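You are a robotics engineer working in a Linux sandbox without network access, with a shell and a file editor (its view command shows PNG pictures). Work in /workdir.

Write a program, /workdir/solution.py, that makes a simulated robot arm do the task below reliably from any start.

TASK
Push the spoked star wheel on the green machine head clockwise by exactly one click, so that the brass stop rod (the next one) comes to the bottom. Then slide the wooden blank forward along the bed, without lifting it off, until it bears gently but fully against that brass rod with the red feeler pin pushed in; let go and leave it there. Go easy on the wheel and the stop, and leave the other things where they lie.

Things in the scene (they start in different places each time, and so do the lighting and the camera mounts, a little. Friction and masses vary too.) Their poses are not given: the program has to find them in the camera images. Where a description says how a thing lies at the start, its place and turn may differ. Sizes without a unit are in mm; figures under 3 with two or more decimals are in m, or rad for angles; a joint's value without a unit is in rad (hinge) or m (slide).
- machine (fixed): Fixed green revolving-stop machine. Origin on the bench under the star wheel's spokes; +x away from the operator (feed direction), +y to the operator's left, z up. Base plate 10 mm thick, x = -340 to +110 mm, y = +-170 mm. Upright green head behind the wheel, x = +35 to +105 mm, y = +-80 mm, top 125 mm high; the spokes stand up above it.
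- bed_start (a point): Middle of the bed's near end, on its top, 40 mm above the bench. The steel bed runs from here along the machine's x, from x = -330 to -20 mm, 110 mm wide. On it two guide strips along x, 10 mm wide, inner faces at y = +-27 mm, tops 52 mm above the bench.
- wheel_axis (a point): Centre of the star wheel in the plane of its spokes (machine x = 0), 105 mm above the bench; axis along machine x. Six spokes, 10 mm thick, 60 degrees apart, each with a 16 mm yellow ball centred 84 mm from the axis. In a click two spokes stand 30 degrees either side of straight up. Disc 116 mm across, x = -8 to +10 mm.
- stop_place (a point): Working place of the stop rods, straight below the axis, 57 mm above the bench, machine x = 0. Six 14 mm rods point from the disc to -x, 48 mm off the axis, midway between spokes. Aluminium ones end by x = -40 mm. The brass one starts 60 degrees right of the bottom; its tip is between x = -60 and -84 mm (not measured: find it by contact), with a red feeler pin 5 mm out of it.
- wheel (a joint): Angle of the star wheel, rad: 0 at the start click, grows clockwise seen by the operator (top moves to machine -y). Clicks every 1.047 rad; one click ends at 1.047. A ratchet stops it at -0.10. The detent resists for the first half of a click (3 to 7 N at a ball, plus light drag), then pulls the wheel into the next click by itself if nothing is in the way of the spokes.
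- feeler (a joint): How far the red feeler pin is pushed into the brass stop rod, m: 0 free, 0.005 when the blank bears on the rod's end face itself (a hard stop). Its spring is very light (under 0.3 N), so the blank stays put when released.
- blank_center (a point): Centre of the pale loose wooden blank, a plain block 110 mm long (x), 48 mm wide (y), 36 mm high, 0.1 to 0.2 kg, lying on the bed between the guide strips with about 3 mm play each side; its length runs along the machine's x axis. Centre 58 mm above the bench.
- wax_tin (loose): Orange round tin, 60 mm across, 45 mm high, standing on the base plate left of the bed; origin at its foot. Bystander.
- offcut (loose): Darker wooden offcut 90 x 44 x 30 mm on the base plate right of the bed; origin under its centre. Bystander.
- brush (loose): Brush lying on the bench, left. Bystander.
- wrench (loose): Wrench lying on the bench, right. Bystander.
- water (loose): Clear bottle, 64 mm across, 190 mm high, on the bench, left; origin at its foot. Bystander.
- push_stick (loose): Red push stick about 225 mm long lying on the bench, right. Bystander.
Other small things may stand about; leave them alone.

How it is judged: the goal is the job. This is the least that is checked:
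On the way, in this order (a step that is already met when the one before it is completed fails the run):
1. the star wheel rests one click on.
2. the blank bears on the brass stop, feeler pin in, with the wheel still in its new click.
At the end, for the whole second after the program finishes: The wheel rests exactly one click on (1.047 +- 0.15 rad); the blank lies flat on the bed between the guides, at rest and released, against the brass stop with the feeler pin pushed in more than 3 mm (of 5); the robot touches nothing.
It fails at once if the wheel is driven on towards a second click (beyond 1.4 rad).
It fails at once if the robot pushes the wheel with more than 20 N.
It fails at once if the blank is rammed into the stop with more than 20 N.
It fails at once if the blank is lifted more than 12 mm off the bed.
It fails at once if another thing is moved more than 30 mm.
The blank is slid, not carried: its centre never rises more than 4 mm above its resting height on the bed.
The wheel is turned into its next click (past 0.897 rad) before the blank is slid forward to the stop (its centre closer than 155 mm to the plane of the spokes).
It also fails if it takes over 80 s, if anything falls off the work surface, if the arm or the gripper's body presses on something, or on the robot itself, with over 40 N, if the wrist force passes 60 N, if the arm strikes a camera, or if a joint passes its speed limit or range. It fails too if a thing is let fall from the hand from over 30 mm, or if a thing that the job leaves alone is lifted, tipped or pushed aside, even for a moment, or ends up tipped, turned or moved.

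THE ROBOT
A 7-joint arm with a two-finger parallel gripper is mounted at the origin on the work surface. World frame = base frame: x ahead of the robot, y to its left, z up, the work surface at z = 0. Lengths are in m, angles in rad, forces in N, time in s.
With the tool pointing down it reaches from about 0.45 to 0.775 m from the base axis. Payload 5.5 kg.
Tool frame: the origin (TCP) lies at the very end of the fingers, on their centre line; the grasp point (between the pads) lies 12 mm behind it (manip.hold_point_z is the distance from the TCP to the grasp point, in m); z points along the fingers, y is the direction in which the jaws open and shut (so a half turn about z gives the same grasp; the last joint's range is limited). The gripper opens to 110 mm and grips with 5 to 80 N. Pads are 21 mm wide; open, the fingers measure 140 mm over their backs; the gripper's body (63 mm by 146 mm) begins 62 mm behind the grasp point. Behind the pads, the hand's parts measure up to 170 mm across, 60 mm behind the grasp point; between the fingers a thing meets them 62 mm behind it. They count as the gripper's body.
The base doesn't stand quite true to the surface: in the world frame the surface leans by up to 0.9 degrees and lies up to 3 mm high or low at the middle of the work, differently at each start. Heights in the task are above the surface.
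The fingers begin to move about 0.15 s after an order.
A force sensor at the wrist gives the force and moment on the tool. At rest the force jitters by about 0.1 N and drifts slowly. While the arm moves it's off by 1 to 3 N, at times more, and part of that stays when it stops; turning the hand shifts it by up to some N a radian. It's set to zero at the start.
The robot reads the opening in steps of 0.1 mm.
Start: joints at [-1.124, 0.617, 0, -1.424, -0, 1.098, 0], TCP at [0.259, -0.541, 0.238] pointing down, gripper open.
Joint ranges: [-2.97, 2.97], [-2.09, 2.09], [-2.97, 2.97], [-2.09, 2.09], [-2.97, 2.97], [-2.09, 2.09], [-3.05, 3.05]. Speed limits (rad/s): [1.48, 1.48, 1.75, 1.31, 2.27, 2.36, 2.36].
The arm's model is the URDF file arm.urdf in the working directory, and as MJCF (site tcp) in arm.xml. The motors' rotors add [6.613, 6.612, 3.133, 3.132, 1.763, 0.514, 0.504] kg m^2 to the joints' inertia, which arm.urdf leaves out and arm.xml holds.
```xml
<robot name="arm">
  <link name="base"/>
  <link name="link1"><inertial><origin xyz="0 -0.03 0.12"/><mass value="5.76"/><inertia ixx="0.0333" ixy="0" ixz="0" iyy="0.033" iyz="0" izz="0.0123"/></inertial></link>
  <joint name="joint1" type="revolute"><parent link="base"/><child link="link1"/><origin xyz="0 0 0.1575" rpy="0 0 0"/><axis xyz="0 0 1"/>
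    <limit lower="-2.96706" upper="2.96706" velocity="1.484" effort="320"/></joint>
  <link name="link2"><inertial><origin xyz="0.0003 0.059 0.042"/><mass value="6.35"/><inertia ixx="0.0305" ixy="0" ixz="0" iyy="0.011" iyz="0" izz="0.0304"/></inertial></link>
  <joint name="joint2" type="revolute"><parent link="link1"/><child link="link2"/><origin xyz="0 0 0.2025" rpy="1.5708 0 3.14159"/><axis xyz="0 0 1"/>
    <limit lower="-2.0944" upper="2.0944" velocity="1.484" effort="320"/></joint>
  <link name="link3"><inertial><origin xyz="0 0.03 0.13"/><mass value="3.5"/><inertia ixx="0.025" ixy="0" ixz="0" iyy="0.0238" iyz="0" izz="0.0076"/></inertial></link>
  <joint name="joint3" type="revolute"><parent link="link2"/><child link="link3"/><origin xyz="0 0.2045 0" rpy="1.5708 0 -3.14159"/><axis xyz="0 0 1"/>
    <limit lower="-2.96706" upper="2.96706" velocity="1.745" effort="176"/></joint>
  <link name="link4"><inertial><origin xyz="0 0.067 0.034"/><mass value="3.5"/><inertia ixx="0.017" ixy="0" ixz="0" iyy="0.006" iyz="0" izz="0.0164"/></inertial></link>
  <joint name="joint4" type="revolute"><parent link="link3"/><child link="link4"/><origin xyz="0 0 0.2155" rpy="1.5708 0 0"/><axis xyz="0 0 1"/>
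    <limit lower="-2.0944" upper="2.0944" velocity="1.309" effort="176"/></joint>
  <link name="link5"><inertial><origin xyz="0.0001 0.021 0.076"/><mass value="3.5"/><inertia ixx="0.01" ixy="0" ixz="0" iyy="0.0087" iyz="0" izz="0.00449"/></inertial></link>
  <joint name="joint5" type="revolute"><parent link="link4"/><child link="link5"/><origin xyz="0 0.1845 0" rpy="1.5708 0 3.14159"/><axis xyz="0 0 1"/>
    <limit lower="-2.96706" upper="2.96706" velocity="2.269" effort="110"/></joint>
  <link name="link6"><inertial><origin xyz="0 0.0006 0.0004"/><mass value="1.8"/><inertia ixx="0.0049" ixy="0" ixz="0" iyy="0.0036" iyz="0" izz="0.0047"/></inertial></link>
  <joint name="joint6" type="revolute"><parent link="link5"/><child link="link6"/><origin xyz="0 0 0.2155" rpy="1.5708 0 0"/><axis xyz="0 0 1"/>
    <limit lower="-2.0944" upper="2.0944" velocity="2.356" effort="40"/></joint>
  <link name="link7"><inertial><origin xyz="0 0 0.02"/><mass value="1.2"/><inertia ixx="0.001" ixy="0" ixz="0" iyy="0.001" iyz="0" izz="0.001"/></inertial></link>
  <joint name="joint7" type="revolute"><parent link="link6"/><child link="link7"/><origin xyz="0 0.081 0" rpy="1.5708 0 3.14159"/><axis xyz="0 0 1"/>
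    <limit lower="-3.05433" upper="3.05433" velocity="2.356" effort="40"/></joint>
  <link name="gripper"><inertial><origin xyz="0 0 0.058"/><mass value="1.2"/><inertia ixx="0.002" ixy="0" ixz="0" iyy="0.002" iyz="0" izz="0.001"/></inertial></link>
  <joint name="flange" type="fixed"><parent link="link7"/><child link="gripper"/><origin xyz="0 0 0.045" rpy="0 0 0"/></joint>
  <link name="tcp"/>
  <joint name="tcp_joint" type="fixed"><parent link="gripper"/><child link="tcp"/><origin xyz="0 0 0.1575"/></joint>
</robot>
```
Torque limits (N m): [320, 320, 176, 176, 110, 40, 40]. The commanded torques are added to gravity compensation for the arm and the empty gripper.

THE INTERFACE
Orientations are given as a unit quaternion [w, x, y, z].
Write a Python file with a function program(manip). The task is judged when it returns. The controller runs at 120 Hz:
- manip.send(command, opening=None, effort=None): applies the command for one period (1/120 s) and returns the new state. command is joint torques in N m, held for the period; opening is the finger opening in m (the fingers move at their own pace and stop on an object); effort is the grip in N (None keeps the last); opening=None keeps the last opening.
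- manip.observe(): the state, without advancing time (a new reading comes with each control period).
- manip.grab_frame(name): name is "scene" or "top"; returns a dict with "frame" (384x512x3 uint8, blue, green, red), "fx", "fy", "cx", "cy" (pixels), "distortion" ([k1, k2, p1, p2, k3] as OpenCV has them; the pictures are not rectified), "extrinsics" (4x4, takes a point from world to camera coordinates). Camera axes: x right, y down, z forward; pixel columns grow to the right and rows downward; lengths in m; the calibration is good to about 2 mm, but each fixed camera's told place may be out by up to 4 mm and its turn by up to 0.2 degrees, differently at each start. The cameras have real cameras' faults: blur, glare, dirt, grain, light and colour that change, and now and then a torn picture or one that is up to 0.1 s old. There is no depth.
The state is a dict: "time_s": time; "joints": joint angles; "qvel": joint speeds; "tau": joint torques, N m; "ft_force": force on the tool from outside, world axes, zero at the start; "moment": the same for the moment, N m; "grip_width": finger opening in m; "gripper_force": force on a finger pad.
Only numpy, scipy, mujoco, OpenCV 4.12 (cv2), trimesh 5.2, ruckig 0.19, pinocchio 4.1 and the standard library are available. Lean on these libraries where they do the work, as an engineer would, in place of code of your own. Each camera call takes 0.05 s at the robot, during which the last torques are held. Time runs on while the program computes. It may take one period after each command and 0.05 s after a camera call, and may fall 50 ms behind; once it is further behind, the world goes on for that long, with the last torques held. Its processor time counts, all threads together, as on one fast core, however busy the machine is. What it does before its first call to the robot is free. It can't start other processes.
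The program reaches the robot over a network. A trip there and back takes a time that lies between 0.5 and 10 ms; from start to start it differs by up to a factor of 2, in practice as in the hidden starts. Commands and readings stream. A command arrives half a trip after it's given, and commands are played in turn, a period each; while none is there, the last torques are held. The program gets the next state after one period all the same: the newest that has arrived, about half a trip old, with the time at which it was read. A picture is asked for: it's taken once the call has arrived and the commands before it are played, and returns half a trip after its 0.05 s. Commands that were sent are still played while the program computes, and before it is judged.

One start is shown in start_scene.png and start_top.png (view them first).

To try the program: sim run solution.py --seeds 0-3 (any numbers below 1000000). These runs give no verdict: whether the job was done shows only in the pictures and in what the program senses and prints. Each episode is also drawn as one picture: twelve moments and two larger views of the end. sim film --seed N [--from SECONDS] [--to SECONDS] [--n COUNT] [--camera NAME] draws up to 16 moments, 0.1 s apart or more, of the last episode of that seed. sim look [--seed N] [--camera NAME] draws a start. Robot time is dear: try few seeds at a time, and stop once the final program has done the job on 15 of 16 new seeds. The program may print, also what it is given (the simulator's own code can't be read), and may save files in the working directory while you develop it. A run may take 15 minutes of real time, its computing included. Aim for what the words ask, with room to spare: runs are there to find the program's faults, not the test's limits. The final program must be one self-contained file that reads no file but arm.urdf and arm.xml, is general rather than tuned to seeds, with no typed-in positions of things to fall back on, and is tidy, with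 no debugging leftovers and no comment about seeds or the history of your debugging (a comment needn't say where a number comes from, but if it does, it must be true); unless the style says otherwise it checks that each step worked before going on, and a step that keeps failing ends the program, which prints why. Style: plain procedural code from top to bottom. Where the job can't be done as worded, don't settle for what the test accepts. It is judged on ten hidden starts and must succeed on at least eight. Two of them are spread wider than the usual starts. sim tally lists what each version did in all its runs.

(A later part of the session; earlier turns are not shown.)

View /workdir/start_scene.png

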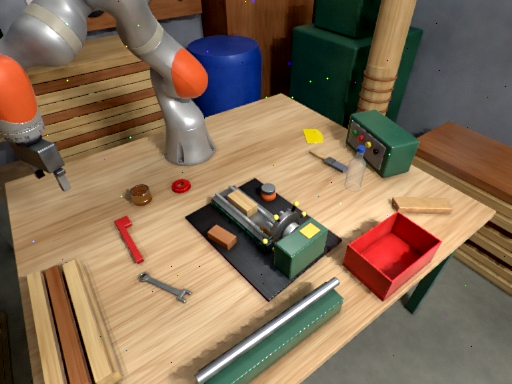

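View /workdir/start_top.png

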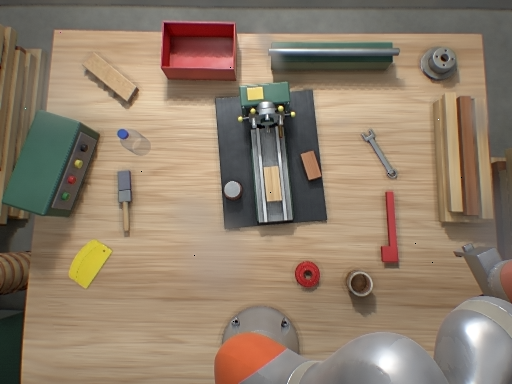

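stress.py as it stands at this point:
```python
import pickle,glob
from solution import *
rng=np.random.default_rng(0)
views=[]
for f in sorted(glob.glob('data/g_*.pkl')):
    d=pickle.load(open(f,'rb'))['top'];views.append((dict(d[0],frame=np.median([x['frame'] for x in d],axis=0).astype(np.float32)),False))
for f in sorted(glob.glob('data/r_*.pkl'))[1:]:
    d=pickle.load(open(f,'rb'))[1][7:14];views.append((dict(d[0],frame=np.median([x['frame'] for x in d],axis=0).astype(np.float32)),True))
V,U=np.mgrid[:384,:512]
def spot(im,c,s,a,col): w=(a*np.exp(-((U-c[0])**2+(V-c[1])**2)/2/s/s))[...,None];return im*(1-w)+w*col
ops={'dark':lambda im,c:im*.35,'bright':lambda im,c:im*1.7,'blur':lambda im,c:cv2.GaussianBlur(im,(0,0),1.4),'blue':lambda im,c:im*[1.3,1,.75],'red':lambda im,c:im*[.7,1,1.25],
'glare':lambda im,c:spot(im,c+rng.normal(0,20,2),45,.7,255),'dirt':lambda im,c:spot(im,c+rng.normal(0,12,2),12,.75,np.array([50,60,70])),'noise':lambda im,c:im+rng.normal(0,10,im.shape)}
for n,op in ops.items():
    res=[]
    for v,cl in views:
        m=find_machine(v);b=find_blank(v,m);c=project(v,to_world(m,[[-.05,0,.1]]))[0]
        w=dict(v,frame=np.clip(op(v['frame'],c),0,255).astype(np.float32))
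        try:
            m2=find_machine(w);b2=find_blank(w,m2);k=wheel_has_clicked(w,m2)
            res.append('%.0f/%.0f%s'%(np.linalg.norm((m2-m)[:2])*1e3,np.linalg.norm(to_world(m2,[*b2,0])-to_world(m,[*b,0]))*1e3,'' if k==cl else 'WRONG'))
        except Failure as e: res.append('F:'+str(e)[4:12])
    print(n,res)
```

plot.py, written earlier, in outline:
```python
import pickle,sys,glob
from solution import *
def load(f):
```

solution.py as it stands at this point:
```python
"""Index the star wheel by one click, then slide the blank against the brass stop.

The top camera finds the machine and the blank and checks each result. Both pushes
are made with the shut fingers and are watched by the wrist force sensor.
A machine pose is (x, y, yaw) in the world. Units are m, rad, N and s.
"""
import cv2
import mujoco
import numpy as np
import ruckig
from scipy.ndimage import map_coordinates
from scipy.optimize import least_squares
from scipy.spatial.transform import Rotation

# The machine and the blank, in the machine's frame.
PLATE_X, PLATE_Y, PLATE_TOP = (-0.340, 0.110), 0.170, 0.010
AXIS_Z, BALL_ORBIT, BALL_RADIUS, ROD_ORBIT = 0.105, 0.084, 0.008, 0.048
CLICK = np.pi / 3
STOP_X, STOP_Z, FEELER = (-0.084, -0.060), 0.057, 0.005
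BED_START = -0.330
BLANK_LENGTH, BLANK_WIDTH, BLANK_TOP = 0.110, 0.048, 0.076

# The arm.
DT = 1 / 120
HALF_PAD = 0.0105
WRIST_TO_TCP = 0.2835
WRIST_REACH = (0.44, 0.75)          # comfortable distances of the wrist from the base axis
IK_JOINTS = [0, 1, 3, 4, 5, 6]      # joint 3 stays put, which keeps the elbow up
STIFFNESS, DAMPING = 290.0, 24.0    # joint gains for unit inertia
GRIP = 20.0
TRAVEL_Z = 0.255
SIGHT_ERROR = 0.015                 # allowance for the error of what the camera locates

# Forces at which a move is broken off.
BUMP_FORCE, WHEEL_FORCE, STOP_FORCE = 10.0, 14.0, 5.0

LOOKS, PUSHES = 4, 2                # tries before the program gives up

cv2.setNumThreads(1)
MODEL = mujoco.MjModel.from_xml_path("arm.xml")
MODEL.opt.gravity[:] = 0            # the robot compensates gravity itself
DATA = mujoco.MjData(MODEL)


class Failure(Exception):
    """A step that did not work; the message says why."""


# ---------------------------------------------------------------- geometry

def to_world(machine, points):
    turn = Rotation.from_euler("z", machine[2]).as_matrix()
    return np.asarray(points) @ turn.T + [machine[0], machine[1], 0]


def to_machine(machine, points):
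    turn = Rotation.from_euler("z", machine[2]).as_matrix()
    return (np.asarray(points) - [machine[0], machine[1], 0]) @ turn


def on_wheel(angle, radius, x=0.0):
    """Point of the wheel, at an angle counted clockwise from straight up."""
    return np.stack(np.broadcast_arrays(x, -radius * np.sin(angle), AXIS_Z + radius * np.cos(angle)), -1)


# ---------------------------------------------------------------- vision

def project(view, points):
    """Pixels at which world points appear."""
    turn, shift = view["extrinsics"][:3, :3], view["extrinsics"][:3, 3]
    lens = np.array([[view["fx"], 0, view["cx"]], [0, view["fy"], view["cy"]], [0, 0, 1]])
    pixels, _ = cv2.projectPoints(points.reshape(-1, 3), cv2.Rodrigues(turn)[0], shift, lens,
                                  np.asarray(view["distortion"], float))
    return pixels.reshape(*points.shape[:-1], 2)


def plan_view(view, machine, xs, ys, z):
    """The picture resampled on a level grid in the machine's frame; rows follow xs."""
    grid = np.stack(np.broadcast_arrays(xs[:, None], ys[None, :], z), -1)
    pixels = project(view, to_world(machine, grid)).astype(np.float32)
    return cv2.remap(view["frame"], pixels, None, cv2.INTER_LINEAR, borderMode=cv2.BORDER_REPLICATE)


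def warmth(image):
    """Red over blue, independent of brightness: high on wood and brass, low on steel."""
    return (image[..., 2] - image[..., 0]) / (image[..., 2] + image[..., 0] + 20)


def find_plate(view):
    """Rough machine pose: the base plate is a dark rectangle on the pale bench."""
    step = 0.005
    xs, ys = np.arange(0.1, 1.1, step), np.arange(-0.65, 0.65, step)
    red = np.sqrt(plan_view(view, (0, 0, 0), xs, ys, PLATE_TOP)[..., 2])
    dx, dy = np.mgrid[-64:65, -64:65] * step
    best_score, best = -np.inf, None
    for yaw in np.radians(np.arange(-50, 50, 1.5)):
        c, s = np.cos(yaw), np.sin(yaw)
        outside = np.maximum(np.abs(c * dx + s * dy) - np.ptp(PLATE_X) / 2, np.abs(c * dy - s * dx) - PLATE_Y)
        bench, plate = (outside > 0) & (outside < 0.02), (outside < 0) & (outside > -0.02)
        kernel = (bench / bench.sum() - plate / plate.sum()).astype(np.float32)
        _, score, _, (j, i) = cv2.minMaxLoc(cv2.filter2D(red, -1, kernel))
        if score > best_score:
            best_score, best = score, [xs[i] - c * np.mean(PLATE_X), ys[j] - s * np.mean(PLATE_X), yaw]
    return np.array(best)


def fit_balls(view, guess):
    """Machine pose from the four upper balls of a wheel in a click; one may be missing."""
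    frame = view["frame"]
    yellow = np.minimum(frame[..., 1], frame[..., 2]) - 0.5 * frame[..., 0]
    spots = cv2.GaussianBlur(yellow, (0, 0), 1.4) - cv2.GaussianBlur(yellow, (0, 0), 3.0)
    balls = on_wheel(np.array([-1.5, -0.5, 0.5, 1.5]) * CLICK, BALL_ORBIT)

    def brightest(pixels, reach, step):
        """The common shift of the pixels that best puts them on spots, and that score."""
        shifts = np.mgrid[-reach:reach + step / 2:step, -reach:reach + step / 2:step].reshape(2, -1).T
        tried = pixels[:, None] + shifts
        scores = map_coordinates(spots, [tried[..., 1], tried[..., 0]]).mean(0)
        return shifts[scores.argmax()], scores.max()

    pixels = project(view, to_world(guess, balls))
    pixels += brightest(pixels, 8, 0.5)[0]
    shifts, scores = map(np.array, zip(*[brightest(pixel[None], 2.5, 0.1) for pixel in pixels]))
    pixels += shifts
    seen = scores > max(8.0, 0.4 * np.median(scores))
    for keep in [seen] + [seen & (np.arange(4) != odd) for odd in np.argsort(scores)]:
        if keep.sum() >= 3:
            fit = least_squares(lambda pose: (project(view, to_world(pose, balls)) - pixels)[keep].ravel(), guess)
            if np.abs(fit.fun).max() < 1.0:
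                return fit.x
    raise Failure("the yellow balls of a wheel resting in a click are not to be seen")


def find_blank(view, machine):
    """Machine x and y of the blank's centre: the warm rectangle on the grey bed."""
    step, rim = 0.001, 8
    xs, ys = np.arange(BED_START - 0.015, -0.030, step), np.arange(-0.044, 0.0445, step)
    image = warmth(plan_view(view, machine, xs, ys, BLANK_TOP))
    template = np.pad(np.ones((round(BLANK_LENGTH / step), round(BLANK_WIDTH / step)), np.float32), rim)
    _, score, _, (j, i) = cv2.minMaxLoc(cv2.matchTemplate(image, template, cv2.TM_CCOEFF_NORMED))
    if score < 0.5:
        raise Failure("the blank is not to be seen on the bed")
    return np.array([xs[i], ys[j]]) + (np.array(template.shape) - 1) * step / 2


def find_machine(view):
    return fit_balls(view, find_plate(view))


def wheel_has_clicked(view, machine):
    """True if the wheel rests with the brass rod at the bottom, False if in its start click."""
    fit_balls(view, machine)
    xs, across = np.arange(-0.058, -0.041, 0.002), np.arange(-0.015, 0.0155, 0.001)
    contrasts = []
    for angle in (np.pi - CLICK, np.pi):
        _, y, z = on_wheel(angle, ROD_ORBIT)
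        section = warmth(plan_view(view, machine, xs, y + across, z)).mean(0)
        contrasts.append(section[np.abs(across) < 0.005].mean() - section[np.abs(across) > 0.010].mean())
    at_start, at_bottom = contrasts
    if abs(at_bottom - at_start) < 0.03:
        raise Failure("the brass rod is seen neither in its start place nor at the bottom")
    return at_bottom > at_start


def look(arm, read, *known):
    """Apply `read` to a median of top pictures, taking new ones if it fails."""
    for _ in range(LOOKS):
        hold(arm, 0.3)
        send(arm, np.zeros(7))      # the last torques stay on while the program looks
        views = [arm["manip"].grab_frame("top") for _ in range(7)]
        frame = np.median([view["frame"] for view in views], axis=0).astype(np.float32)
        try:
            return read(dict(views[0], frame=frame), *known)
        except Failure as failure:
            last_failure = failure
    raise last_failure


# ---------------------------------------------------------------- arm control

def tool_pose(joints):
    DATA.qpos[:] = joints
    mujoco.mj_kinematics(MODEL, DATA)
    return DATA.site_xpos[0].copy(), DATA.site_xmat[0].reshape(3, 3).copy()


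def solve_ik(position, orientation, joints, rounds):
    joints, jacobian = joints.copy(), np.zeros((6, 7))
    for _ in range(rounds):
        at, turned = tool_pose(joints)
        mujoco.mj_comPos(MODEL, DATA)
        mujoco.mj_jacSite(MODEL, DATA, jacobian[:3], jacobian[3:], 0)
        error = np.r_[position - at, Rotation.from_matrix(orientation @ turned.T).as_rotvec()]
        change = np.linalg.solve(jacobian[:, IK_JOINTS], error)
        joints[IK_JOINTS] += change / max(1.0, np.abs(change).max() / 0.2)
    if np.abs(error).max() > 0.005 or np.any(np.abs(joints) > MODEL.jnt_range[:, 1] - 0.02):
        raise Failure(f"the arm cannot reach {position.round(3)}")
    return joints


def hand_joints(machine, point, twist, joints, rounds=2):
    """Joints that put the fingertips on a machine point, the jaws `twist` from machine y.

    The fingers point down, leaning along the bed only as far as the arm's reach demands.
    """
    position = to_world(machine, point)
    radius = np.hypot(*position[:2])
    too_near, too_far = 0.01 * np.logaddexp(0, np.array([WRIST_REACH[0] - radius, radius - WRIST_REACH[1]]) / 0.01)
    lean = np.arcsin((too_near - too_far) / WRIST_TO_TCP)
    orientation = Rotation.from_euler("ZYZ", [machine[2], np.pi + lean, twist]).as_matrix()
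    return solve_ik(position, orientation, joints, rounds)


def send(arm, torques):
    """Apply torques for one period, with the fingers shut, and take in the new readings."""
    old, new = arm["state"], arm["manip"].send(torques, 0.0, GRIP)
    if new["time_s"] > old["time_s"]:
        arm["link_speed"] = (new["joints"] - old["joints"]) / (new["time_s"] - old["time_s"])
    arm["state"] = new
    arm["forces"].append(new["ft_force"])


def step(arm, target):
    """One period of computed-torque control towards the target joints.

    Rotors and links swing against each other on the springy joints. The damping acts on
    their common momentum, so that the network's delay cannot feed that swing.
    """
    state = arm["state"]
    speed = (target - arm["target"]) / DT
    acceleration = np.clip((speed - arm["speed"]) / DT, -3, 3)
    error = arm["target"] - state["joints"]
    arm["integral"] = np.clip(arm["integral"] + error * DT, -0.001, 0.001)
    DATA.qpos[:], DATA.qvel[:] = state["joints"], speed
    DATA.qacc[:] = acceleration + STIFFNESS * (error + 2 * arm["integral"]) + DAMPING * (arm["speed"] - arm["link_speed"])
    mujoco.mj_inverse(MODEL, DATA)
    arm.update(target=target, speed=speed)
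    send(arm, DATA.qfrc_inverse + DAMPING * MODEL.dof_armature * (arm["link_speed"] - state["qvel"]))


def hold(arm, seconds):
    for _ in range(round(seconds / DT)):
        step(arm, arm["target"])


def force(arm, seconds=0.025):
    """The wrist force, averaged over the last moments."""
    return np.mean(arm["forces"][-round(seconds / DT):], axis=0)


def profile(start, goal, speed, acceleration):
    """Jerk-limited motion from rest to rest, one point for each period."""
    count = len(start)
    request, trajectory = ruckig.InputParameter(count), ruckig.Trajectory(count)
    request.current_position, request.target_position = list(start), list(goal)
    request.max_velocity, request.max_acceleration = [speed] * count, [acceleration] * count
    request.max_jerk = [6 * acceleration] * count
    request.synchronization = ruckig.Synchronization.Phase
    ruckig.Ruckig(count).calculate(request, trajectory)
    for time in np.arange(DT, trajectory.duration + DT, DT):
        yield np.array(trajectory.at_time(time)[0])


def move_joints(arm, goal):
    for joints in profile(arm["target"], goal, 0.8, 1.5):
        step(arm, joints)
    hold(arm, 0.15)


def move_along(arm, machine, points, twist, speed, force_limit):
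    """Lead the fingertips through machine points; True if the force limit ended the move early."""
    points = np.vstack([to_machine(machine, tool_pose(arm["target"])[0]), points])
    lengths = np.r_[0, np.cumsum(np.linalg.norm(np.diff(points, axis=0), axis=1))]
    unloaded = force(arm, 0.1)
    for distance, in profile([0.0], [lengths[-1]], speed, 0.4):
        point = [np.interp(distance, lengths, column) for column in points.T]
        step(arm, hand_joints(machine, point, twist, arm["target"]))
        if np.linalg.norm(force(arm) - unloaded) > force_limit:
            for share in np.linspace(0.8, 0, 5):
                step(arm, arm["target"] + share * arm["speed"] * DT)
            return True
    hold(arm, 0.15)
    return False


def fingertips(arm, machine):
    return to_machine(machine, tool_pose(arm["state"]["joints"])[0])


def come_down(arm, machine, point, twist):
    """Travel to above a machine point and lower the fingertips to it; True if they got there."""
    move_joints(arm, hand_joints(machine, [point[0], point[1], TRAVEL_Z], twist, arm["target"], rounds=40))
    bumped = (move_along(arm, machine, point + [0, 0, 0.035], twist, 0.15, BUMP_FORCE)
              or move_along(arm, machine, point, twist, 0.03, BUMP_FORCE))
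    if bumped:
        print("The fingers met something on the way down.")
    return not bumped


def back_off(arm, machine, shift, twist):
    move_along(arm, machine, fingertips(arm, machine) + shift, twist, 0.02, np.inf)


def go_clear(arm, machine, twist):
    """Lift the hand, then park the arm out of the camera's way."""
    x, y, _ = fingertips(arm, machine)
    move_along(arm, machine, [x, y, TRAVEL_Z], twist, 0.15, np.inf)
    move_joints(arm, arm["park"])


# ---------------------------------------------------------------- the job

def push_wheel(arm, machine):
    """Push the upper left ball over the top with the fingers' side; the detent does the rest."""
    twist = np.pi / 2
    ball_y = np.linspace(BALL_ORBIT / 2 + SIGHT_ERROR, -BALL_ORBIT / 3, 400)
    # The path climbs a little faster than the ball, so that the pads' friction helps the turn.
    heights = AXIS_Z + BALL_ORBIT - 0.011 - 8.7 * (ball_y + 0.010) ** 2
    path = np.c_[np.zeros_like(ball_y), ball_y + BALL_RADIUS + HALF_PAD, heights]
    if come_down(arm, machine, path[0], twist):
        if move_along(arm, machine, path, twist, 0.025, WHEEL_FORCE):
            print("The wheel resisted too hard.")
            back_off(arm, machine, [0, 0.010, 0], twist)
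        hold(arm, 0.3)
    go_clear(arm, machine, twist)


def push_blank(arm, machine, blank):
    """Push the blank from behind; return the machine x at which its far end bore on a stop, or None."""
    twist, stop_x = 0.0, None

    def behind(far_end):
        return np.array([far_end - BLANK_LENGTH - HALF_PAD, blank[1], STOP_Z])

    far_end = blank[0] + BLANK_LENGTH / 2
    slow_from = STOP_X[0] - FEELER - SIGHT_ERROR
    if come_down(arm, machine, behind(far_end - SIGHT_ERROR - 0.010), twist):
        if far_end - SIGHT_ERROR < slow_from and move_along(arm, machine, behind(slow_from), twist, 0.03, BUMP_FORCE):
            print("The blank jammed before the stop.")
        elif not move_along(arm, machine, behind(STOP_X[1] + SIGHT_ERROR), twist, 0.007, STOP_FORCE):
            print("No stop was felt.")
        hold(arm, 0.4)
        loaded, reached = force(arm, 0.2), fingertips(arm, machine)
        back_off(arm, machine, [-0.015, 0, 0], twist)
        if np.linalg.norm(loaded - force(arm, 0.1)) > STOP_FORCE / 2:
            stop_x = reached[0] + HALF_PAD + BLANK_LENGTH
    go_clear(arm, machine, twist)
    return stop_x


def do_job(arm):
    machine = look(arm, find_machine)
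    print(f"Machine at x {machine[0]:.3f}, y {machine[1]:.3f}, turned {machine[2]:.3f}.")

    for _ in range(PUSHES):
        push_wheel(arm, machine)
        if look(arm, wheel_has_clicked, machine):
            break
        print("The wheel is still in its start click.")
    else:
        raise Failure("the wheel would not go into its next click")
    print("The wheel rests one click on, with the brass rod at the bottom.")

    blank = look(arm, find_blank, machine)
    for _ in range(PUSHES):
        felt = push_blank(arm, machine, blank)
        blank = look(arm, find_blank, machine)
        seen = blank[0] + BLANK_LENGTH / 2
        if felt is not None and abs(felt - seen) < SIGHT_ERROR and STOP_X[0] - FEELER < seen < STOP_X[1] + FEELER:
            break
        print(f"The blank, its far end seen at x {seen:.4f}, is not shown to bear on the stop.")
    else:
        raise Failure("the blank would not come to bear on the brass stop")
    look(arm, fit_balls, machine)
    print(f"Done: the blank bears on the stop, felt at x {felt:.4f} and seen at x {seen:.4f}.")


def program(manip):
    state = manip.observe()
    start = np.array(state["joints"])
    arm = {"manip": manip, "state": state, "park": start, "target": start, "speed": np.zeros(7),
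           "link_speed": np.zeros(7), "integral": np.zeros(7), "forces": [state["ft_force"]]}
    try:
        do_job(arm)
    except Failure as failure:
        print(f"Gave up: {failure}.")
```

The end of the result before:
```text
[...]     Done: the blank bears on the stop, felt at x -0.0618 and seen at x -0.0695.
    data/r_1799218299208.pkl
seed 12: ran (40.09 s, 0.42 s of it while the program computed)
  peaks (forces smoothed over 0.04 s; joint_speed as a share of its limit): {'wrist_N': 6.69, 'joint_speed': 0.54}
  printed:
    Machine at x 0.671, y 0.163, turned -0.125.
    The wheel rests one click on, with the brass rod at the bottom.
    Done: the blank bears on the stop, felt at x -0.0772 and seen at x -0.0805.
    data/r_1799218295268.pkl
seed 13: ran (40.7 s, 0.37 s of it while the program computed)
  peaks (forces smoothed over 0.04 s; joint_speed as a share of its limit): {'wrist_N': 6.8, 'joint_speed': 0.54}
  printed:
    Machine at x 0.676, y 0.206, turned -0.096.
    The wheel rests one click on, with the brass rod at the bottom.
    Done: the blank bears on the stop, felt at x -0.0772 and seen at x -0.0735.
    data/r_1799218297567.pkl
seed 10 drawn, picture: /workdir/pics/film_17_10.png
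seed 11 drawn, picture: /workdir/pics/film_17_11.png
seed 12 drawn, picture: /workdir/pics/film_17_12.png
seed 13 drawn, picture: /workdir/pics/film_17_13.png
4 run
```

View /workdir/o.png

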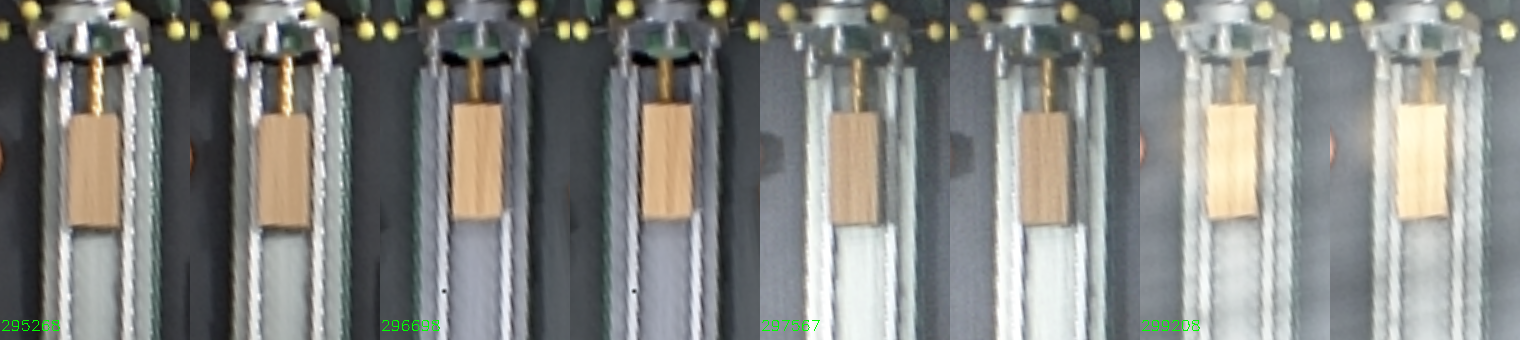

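```bash
cd /workdir; python - <<'E'
s=open('solution.py').read()
a=s.index('def find_blank');b=s.index('def find_machine')
s=s[:a]+'''def find_blank(view, machine):
    """Machine x and y of the blank's centre: a rectangle redder, or else paler, than the bed."""
    step, rim = 0.001, 12
    xs, ys = np.arange(BED_START, -0.030, step), np.arange(-0.044, 0.0445, step)
    blue, _, red = cv2.split(plan_view(view, machine, xs, ys, BLANK_TOP))
    template = np.pad(np.ones((round(BLANK_LENGTH / step), round(BLANK_WIDTH / step)), np.float32), rim)
    scores = np.max([cv2.matchTemplate(red - share * blue, template, cv2.TM_CCOEFF_NORMED)
                     for share in np.linspace(0, 1.2, 7, dtype=np.float32)], axis=0)
    _, score, _, (j, i) = cv2.minMaxLoc(scores)
    if score < 0.4:
        raise Failure("the blank is not to be seen on the bed")
    return np.array([xs[i], ys[j]]) + (np.array(template.shape) - 1) * step / 2


'''+s[b:]
open('solution.py','w').write(s)
E
python stress.py; cat > t4.py <<'E'
from plot import *
import solution
ims=[]
for f in sorted(glob.glob('data/r_*'))[-int(sys.argv[1]):]:
    t,F,P,T,U,fr,m=load(f);ims.append(panel(t,F,f,(-10,10)))
    vs=[dict(fr[0],frame=np.median([x['frame'] for x in fr[i:i+7]],axis=0).astype(np.float32)) for i in range(0,len(fr),7)]
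    xs=np.arange(-.105,-.05,.0005);pr=warmth(plan_view(vs[1],m,xs,np.arange(-.003,.0031,.001),.057)).mean(1)
    tip=xs[np.gradient(cv2.GaussianBlur(pr,(0,0),3).ravel()).argmax()]
    c=[]
    for v in vs[:2]:
      for angle in (np.pi - CLICK, np.pi):
        _, y, z = on_wheel(angle, ROD_ORBIT);across=np.arange(-0.015, 0.0155, 0.001)
        section = warmth(plan_view(v, m, np.arange(-0.058, -0.041, 0.002), y + across, z)).mean(0)
        c.append(section[np.abs(across) < 0.005].mean() - section[np.abs(across) > 0.010].mean())
    print(f,'pin tip %.1f'%(tip*1e3),'blank',(find_blank(vs[0],m)*1e3).round(1),(find_blank(vs[-1],m)*1e3+[55,0]).round(1),np.round(c,2))
cv2.imwrite('p.png',np.vstack(ims))
E
python t4.py 4
```

View /workdir/p.png

```text
dark ['0/0', '0/0', '0/0', '0/0', '0/0', '0/0', '0/0', '0/0', '0/0', '0/0', '0/0', '0/0', '0/0', '0/0', '0/0']
bright ['1/2', '2/14', '1/0', '1/7', '1/4', '2/8', '2/6', '3/5', '1/1', 'F:blank is', '2/15', '2/4', '2/6', '1/7', 'F:yellow b']
blur ['0/1', '0/1', '1/1', '0/0', '0/1', '0/0', '0/1', '1/1', '0/1', '0/0', '0/1', '1/0', '0/1', '0/0', '0/1']
blue ['1/0', '1/0', '1/1', '1/0', '1/0', '1/0', '1/1', '0/1', '1/1', '2/1', '1/1', '1/1', '1/1', '1/5', '0/0']
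red ['0/1', '0/1', '0/0', '0/1', '0/1', '0/0', '0/0', '0/1', '0/0', '0/11', '0/0', '0/1', '0/1', '0/1', '0/4']
glare ['0/1', '0/1', '0/0', '0/1', '0/1', '0/1', '0/0', '0/0', '0/1', '0/0', '0/0', '0/1', '0/1', '0/1', 'F:brass ro']
dirt ['0/1', '0/1', '0/0', '0/0', '0/1', '0/0', '0/1', '0/1', '0/0', '0/1', '0/0', '0/0', '0/1', '0/0', '0/1']
noise ['0/1', '0/1', '0/1', '0/1', '0/1', '0/1', '0/0', '0/0', '0/0', '0/0', '0/1', '0/1', '0/0', '0/0', '0/0']
data/r_1799218295268.pkl pin tip -80.0 blank [-214.5   -0.5] [-76.5   0.5] [ 0.12 -0.01 -0.03  0.1 ]
data/r_1799218296698.pkl pin tip -70.5 blank [-207.5   -0.5] [-67.5  -1.5] [ 0.25 -0.01 -0.01  0.26]
data/r_1799218297567.pkl pin tip -77.0 blank [-227.5   -1.5] [-73.5  -0.5] [ 0.21 -0.01 -0.04  0.18]
data/r_1799218299208.pkl pin tip -71.0 blank [-223.5    2.5] [-66.5   3.5] [ 0.13 -0.   -0.01  0.1 ]
```

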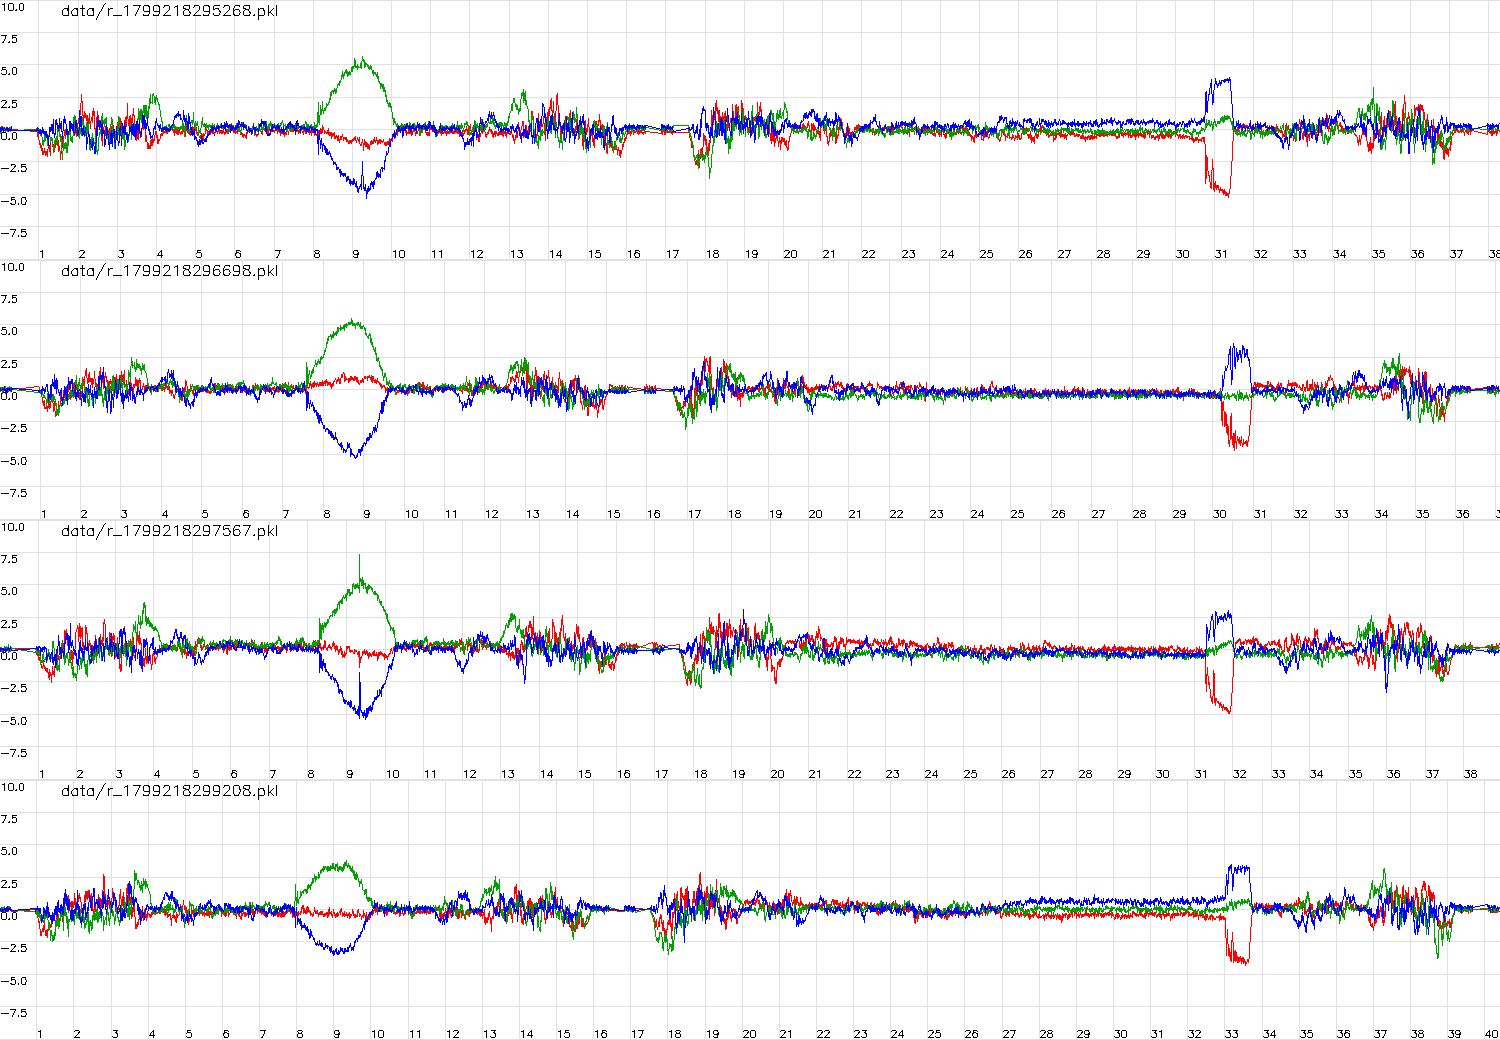

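```bash
cd /workdir; cat > t5.py <<'E'
from solution import *
import itertools
q0=np.array([-1.124, 0.617, 0, -1.424, -0, 1.098, 0]);lo=9;mx=np.zeros(7);q6=9;q4=9
for x,y,a in itertools.product((.61,.66,.72,.78),(-.3,0,.3),(-.45,0,.45)):
    m=np.array([x,y,a])
    for tw,pts in ((np.pi/2,[[0,.075,.255],[0,.075,.139],[0,-.01,.175],[0,-.01,.255]]),(0,[[-.335,0,.255],[-.335,0,.057],[-.17,0,.057],[-.19,0,.255]])):
        q=q0
        try:
            for p in pts:
                q=hand_joints(m,p,tw,q,40);mx=np.maximum(mx,abs(q));q6=min(q6,abs(q[5]));q4=min(q4,-q[3])
                if p[2]>.25: lo=min(lo,min(tool_pose(q0+(q-q0)*s)[0][2] for s in np.linspace(0,1,20)))
        except Failure as e: print(m,p,e)
print(lo,mx,q6,q4)
E
python t5.py; sed -n 1,45p solution.py; grep -n "_" solution.py | grep -c .; python -m pyflakes solution.py
```

```text
[ 0.61  0.   -0.45] [-0.335, 0, 0.057] the arm cannot reach [0.308 0.146 0.057]
[0.61 0.   0.45] [-0.335, 0, 0.057] the arm cannot reach [ 0.308 -0.146  0.057]
0.23299366704645685 [0.96558724 1.37796916 0.         2.05270549 0.47698967 1.45436411
 2.71019777] 0.5095210480746879 0.12299530098660587
"""Index the star wheel by one click, then slide the blank against the brass stop.

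The top camera finds the machine and the blank and checks each result. Both pushes
are made with the shut fingers and are watched by the wrist force sensor.
A machine pose is (x, y, yaw) in the world. Units are m, rad, N and s.
"""
import cv2
import mujoco
import numpy as np
import ruckig
from scipy.ndimage import map_coordinates
from scipy.optimize import least_squares
from scipy.spatial.transform import Rotation

# The machine and the blank, in the machine's frame.
PLATE_X, PLATE_Y, PLATE_TOP = (-0.340, 0.110), 0.170, 0.010
AXIS_Z, BALL_ORBIT, BALL_RADIUS, ROD_ORBIT = 0.105, 0.084, 0.008, 0.048
CLICK = np.pi / 3
STOP_X, STOP_Z, FEELER = (-0.084, -0.060), 0.057, 0.005
BED_START = -0.330
BLANK_LENGTH, BLANK_WIDTH, BLANK_TOP = 0.110, 0.048, 0.076

# The arm.
DT = 1 / 120
HALF_PAD = 0.0105
WRIST_TO_TCP = 0.2835
WRIST_REACH = (0.44, 0.75)          # comfortable distances of the wrist from the base axis
IK_JOINTS = [0, 1, 3, 4, 5, 6]      # joint 3 stays put, which keeps the elbow up
STIFFNESS, DAMPING = 290.0, 24.0    # joint gains for unit inertia
GRIP = 20.0
TRAVEL_Z = 0.255
SIGHT_ERROR = 0.015                 # allowance for the error of what the camera locates

# Forces at which a move is broken off.
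BUMP_FORCE, WHEEL_FORCE, STOP_FORCE = 10.0, 14.0, 5.0

LOOKS, PUSHES = 4, 2                # tries before the program gives up

cv2.setNumThreads(1)
MODEL = mujoco.MjModel.from_xml_path("arm.xml")
MODEL.opt.gravity[:] = 0            # the robot compensates gravity itself
DATA = mujoco.MjData(MODEL)


class Failure(Exception):
139
```

```bash
cd /workdir; sim run solution.py --seeds 100-107 | grep -v "drawn\|printed"
```

```text
seed 100: ran (40.3 s, 0.25 s of it while the program computed)
  peaks (forces smoothed over 0.04 s; joint_speed as a share of its limit): {'wrist_N': 5.52, 'joint_speed': 0.54}
    Machine at x 0.699, y 0.032, turned -0.181.
    The wheel rests one click on, with the brass rod at the bottom.
    Done: the blank bears on the stop, felt at x -0.0611 and seen at x -0.0635.
seed 101: ran (37.13 s, 0.23 s of it while the program computed)
  peaks (forces smoothed over 0.04 s; joint_speed as a share of its limit): {'wrist_N': 7.14, 'joint_speed': 0.54}
    Machine at x 0.686, y -0.134, turned 0.042.
    The wheel rests one click on, with the brass rod at the bottom.
    Done: the blank bears on the stop, felt at x -0.0737 and seen at x -0.0725.
seed 102: ran (35.67 s, 0.23 s of it while the program computed)
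  peaks (forces smoothed over 0.04 s; joint_speed as a share of its limit): {'wrist_N': 7.23, 'joint_speed': 0.54}
    Machine at x 0.693, y -0.069, turned -0.084.
    The wheel rests one click on, with the brass rod at the bottom.
    Done: the blank bears on the stop, felt at x -0.0883 and seen at x -0.0845.
seed 103: ran (36.63 s, 0.23 s of it while the program computed)
  peaks (forces smoothed over 0.04 s; joint_speed as a share of its limit): {'wrist_N': 6.45, 'joint_speed': 0.54}
    Machine at x 0.686, y -0.144, turned 0.142.
    The wheel rests one click on, with the brass rod at the bottom.
    Done: the blank bears on the stop, felt at x -0.0673 and seen at x -0.0665.
seed 104: ran (39.78 s, 0.21 s of it while the program computed)
  peaks (forces smoothed over 0.04 s; joint_speed as a share of its limit): {'wrist_N': 5.7, 'joint_speed': 0.54}
    Machine at x 0.690, y 0.108, turned -0.147.
    The wheel rests one click on, with the brass rod at the bottom.
    Done: the blank bears on the stop, felt at x -0.0746 and seen at x -0.0785.
seed 105: ran (37.37 s, 0.21 s of it while the program computed)
  peaks (forces smoothed over 0.04 s; joint_speed as a share of its limit): {'wrist_N': 6.48, 'joint_speed': 0.54}
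    Machine at x 0.721, y 0.071, turned -0.007.
    The wheel rests one click on, with the brass rod at the bottom.
    Done: the blank bears on the stop, felt at x -0.0855 and seen at x -0.0785.
seed 106: ran (34.52 s, 0.22 s of it while the program computed)
  peaks (forces smoothed over 0.04 s; joint_speed as a share of its limit): {'wrist_N': 5.63, 'joint_speed': 0.54}
    Machine at x 0.678, y -0.176, turned -0.022.
    The wheel rests one click on, with the brass rod at the bottom.
    Done: the blank bears on the stop, felt at x -0.0831 and seen at x -0.0835.
seed 107: ran (37.46 s, 0.24 s of it while the program computed)
  peaks (forces smoothed over 0.04 s; joint_speed as a share of its limit): {'wrist_N': 5.39, 'joint_speed': 0.54}
    Machine at x 0.676, y -0.086, turned 0.094.
    The wheel rests one click on, with the brass rod at the bottom.
    Done: the blank bears on the stop, felt at x -0.0711 and seen at x -0.0695.
8 run
```

```bash
cd /workdir; sim run solution.py --seeds 108-115 | grep -v "drawn\|printed"; sim tally; python - <<'E'
import cv2,glob,numpy as np
fs=[glob.glob(f'pics/film_*_{s}.png')[0] for s in range(100,116)]
t=[]
for f in fs:
    im=cv2.imread(f)[675+90:675+310,170:430];im=cv2.resize(im,None,fx=1.7,fy=1.7,interpolation=cv2.INTER_CUBIC);cv2.putText(im,f[-7:-4],(5,20),0,.7,(255,0,0),2);t.append(im)
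cv2.imwrite('o.png',np.vstack([np.hstack(t[i:i+4]) for i in range(0,16,4)]))
E
```

View /workdir/o.png

```text
seed 108: ran (39.39 s, 0.23 s of it while the program computed)
  peaks (forces smoothed over 0.04 s; joint_speed as a share of its limit): {'wrist_N': 5.96, 'joint_speed': 0.54}
    Machine at x 0.707, y 0.018, turned -0.068.
    The wheel rests one click on, with the brass rod at the bottom.
    Done: the blank bears on the stop, felt at x -0.0717 and seen at x -0.0715.
seed 109: ran (40.22 s, 0.24 s of it while the program computed)
  peaks (forces smoothed over 0.04 s; joint_speed as a share of its limit): {'wrist_N': 5.93, 'joint_speed': 0.54}
    Machine at x 0.711, y 0.049, turned -0.063.
    The wheel rests one click on, with the brass rod at the bottom.
    Done: the blank bears on the stop, felt at x -0.0637 and seen at x -0.0655.
seed 110: ran (40.62 s, 0.24 s of it while the program computed)
  peaks (forces smoothed over 0.04 s; joint_speed as a share of its limit): {'wrist_N': 5.54, 'joint_speed': 0.54}
    Machine at x 0.703, y -0.028, turned 0.004.
    The wheel rests one click on, with the brass rod at the bottom.
    Done: the blank bears on the stop, felt at x -0.0576 and seen at x -0.0655.
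seed 111: ran (37.62 s, 0.24 s of it while the program computed)
  peaks (forces smoothed over 0.04 s; joint_speed as a share of its limit): {'wrist_N': 6.61, 'joint_speed': 0.54}
    Machine at x 0.693, y -0.158, turned 0.063.
    The wheel rests one click on, with the brass rod at the bottom.
    Done: the blank bears on the stop, felt at x -0.0642 and seen at x -0.0645.
seed 112: ran (39.94 s, 0.23 s of it while the program computed)
  peaks (forces smoothed over 0.04 s; joint_speed as a share of its limit): {'wrist_N': 6.29, 'joint_speed': 0.54}
    Machine at x 0.696, y 0.056, turned -0.195.
    The wheel rests one click on, with the brass rod at the bottom.
    Done: the blank bears on the stop, felt at x -0.0752 and seen at x -0.0765.
seed 113: ran (37.46 s, 0.21 s of it while the program computed)
  peaks (forces smoothed over 0.04 s; joint_speed as a share of its limit): {'wrist_N': 6.84, 'joint_speed': 0.54}
    Machine at x 0.704, y -0.162, turned 0.036.
    The wheel rests one click on, with the brass rod at the bottom.
    Done: the blank bears on the stop, felt at x -0.0682 and seen at x -0.0645.
seed 114: ran (38.32 s, 0.22 s of it while the program computed)
  peaks (forces smoothed over 0.04 s; joint_speed as a share of its limit): {'wrist_N': 6.38, 'joint_speed': 0.54}
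    Machine at x 0.693, y -0.113, turned 0.085.
    The wheel rests one click on, with the brass rod at the bottom.
    Done: the blank bears on the stop, felt at x -0.0620 and seen at x -0.0645.
seed 115: ran (39.38 s, 0.23 s of it while the program computed)
  peaks (forces smoothed over 0.04 s; joint_speed as a share of its limit): {'wrist_N': 5.22, 'joint_speed': 0.54}
    Machine at x 0.698, y 0.132, turned 0.131.
    The wheel rests one click on, with the brass rod at the bottom.
    Done: the blank bears on the stop, felt at x -0.0764 and seen at x -0.0755.
8 run
version 1, grab.py: 2 runs, on seeds 0-1; peak wrist force 0 N, highest fall 0 mm, largest shift of a thing to be left alone 0 mm
version 2, grab.py: 8 runs, on seeds 2-9; peak wrist force 0 N, highest fall 0 mm, largest shift of a thing to be left alone 0 mm
version 3, dev.py: 1 runs, on seeds 0; peak wrist force 12 N, highest fall 0 mm, largest shift of a thing to be left alone 0 mm
version 4, probe.py: 1 runs, on seeds 0; peak wrist force 63 N, highest fall 0 mm, largest shift of a thing to be left alone 0 mm
version 5, dev.py: 1 runs, on seeds 0; peak wrist force 5 N, highest fall 0 mm, largest shift of a thing to be left alone 0 mm
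version 6, dev.py: 4 runs, on seeds 10-13; peak wrist force 7 N, highest fall 0 mm, largest shift of a thing to be left alone 0 mm
version 7, solution.py as it stands: 16 runs, on seeds 100-115; peak wrist force 7 N, highest fall 0 mm, largest shift of a thing to be left alone 0 mm
```

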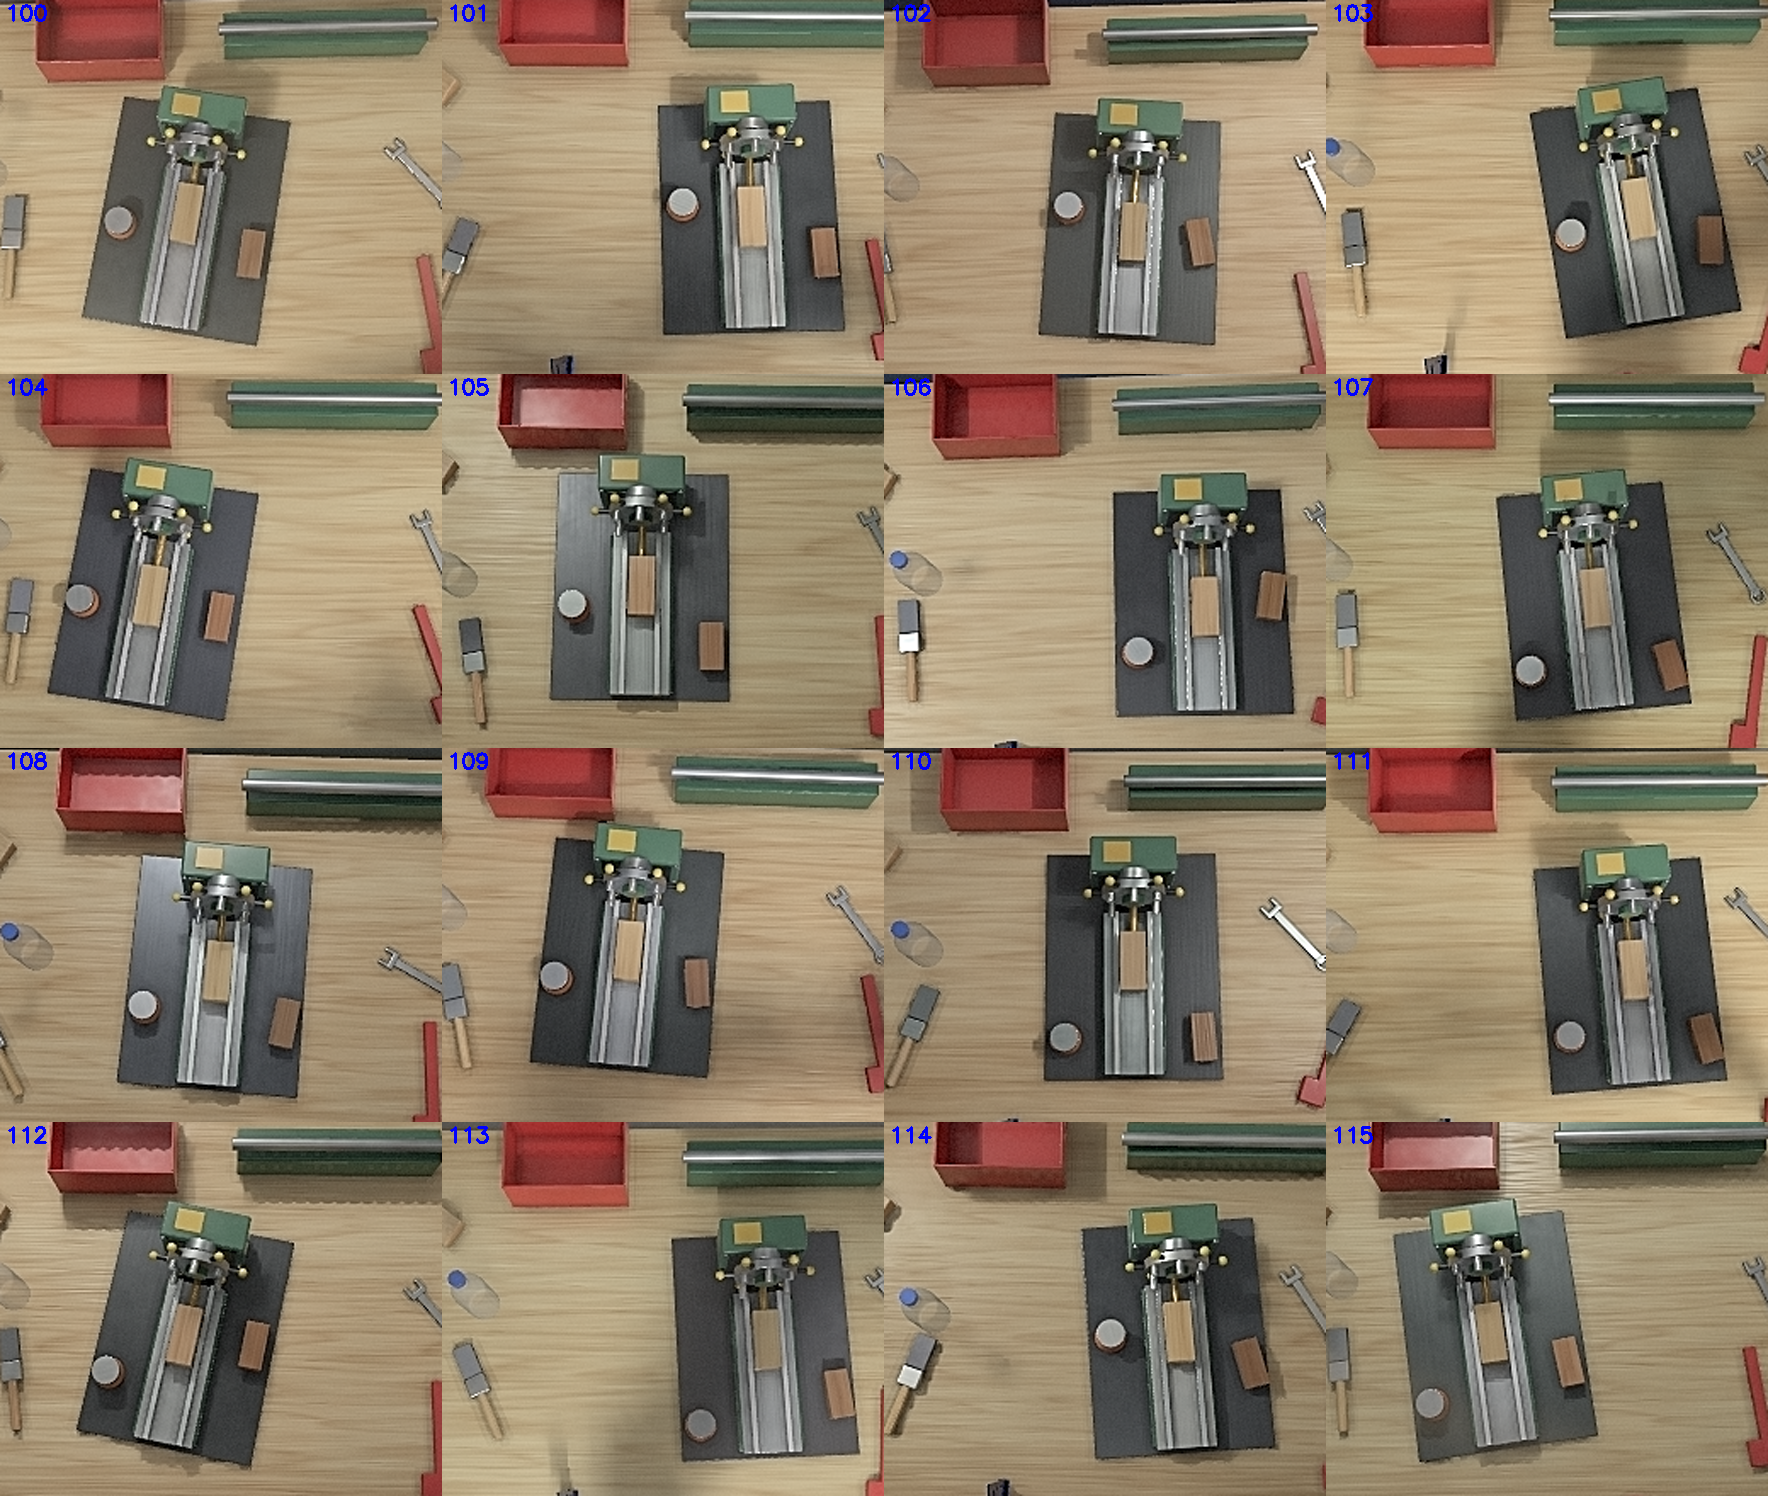

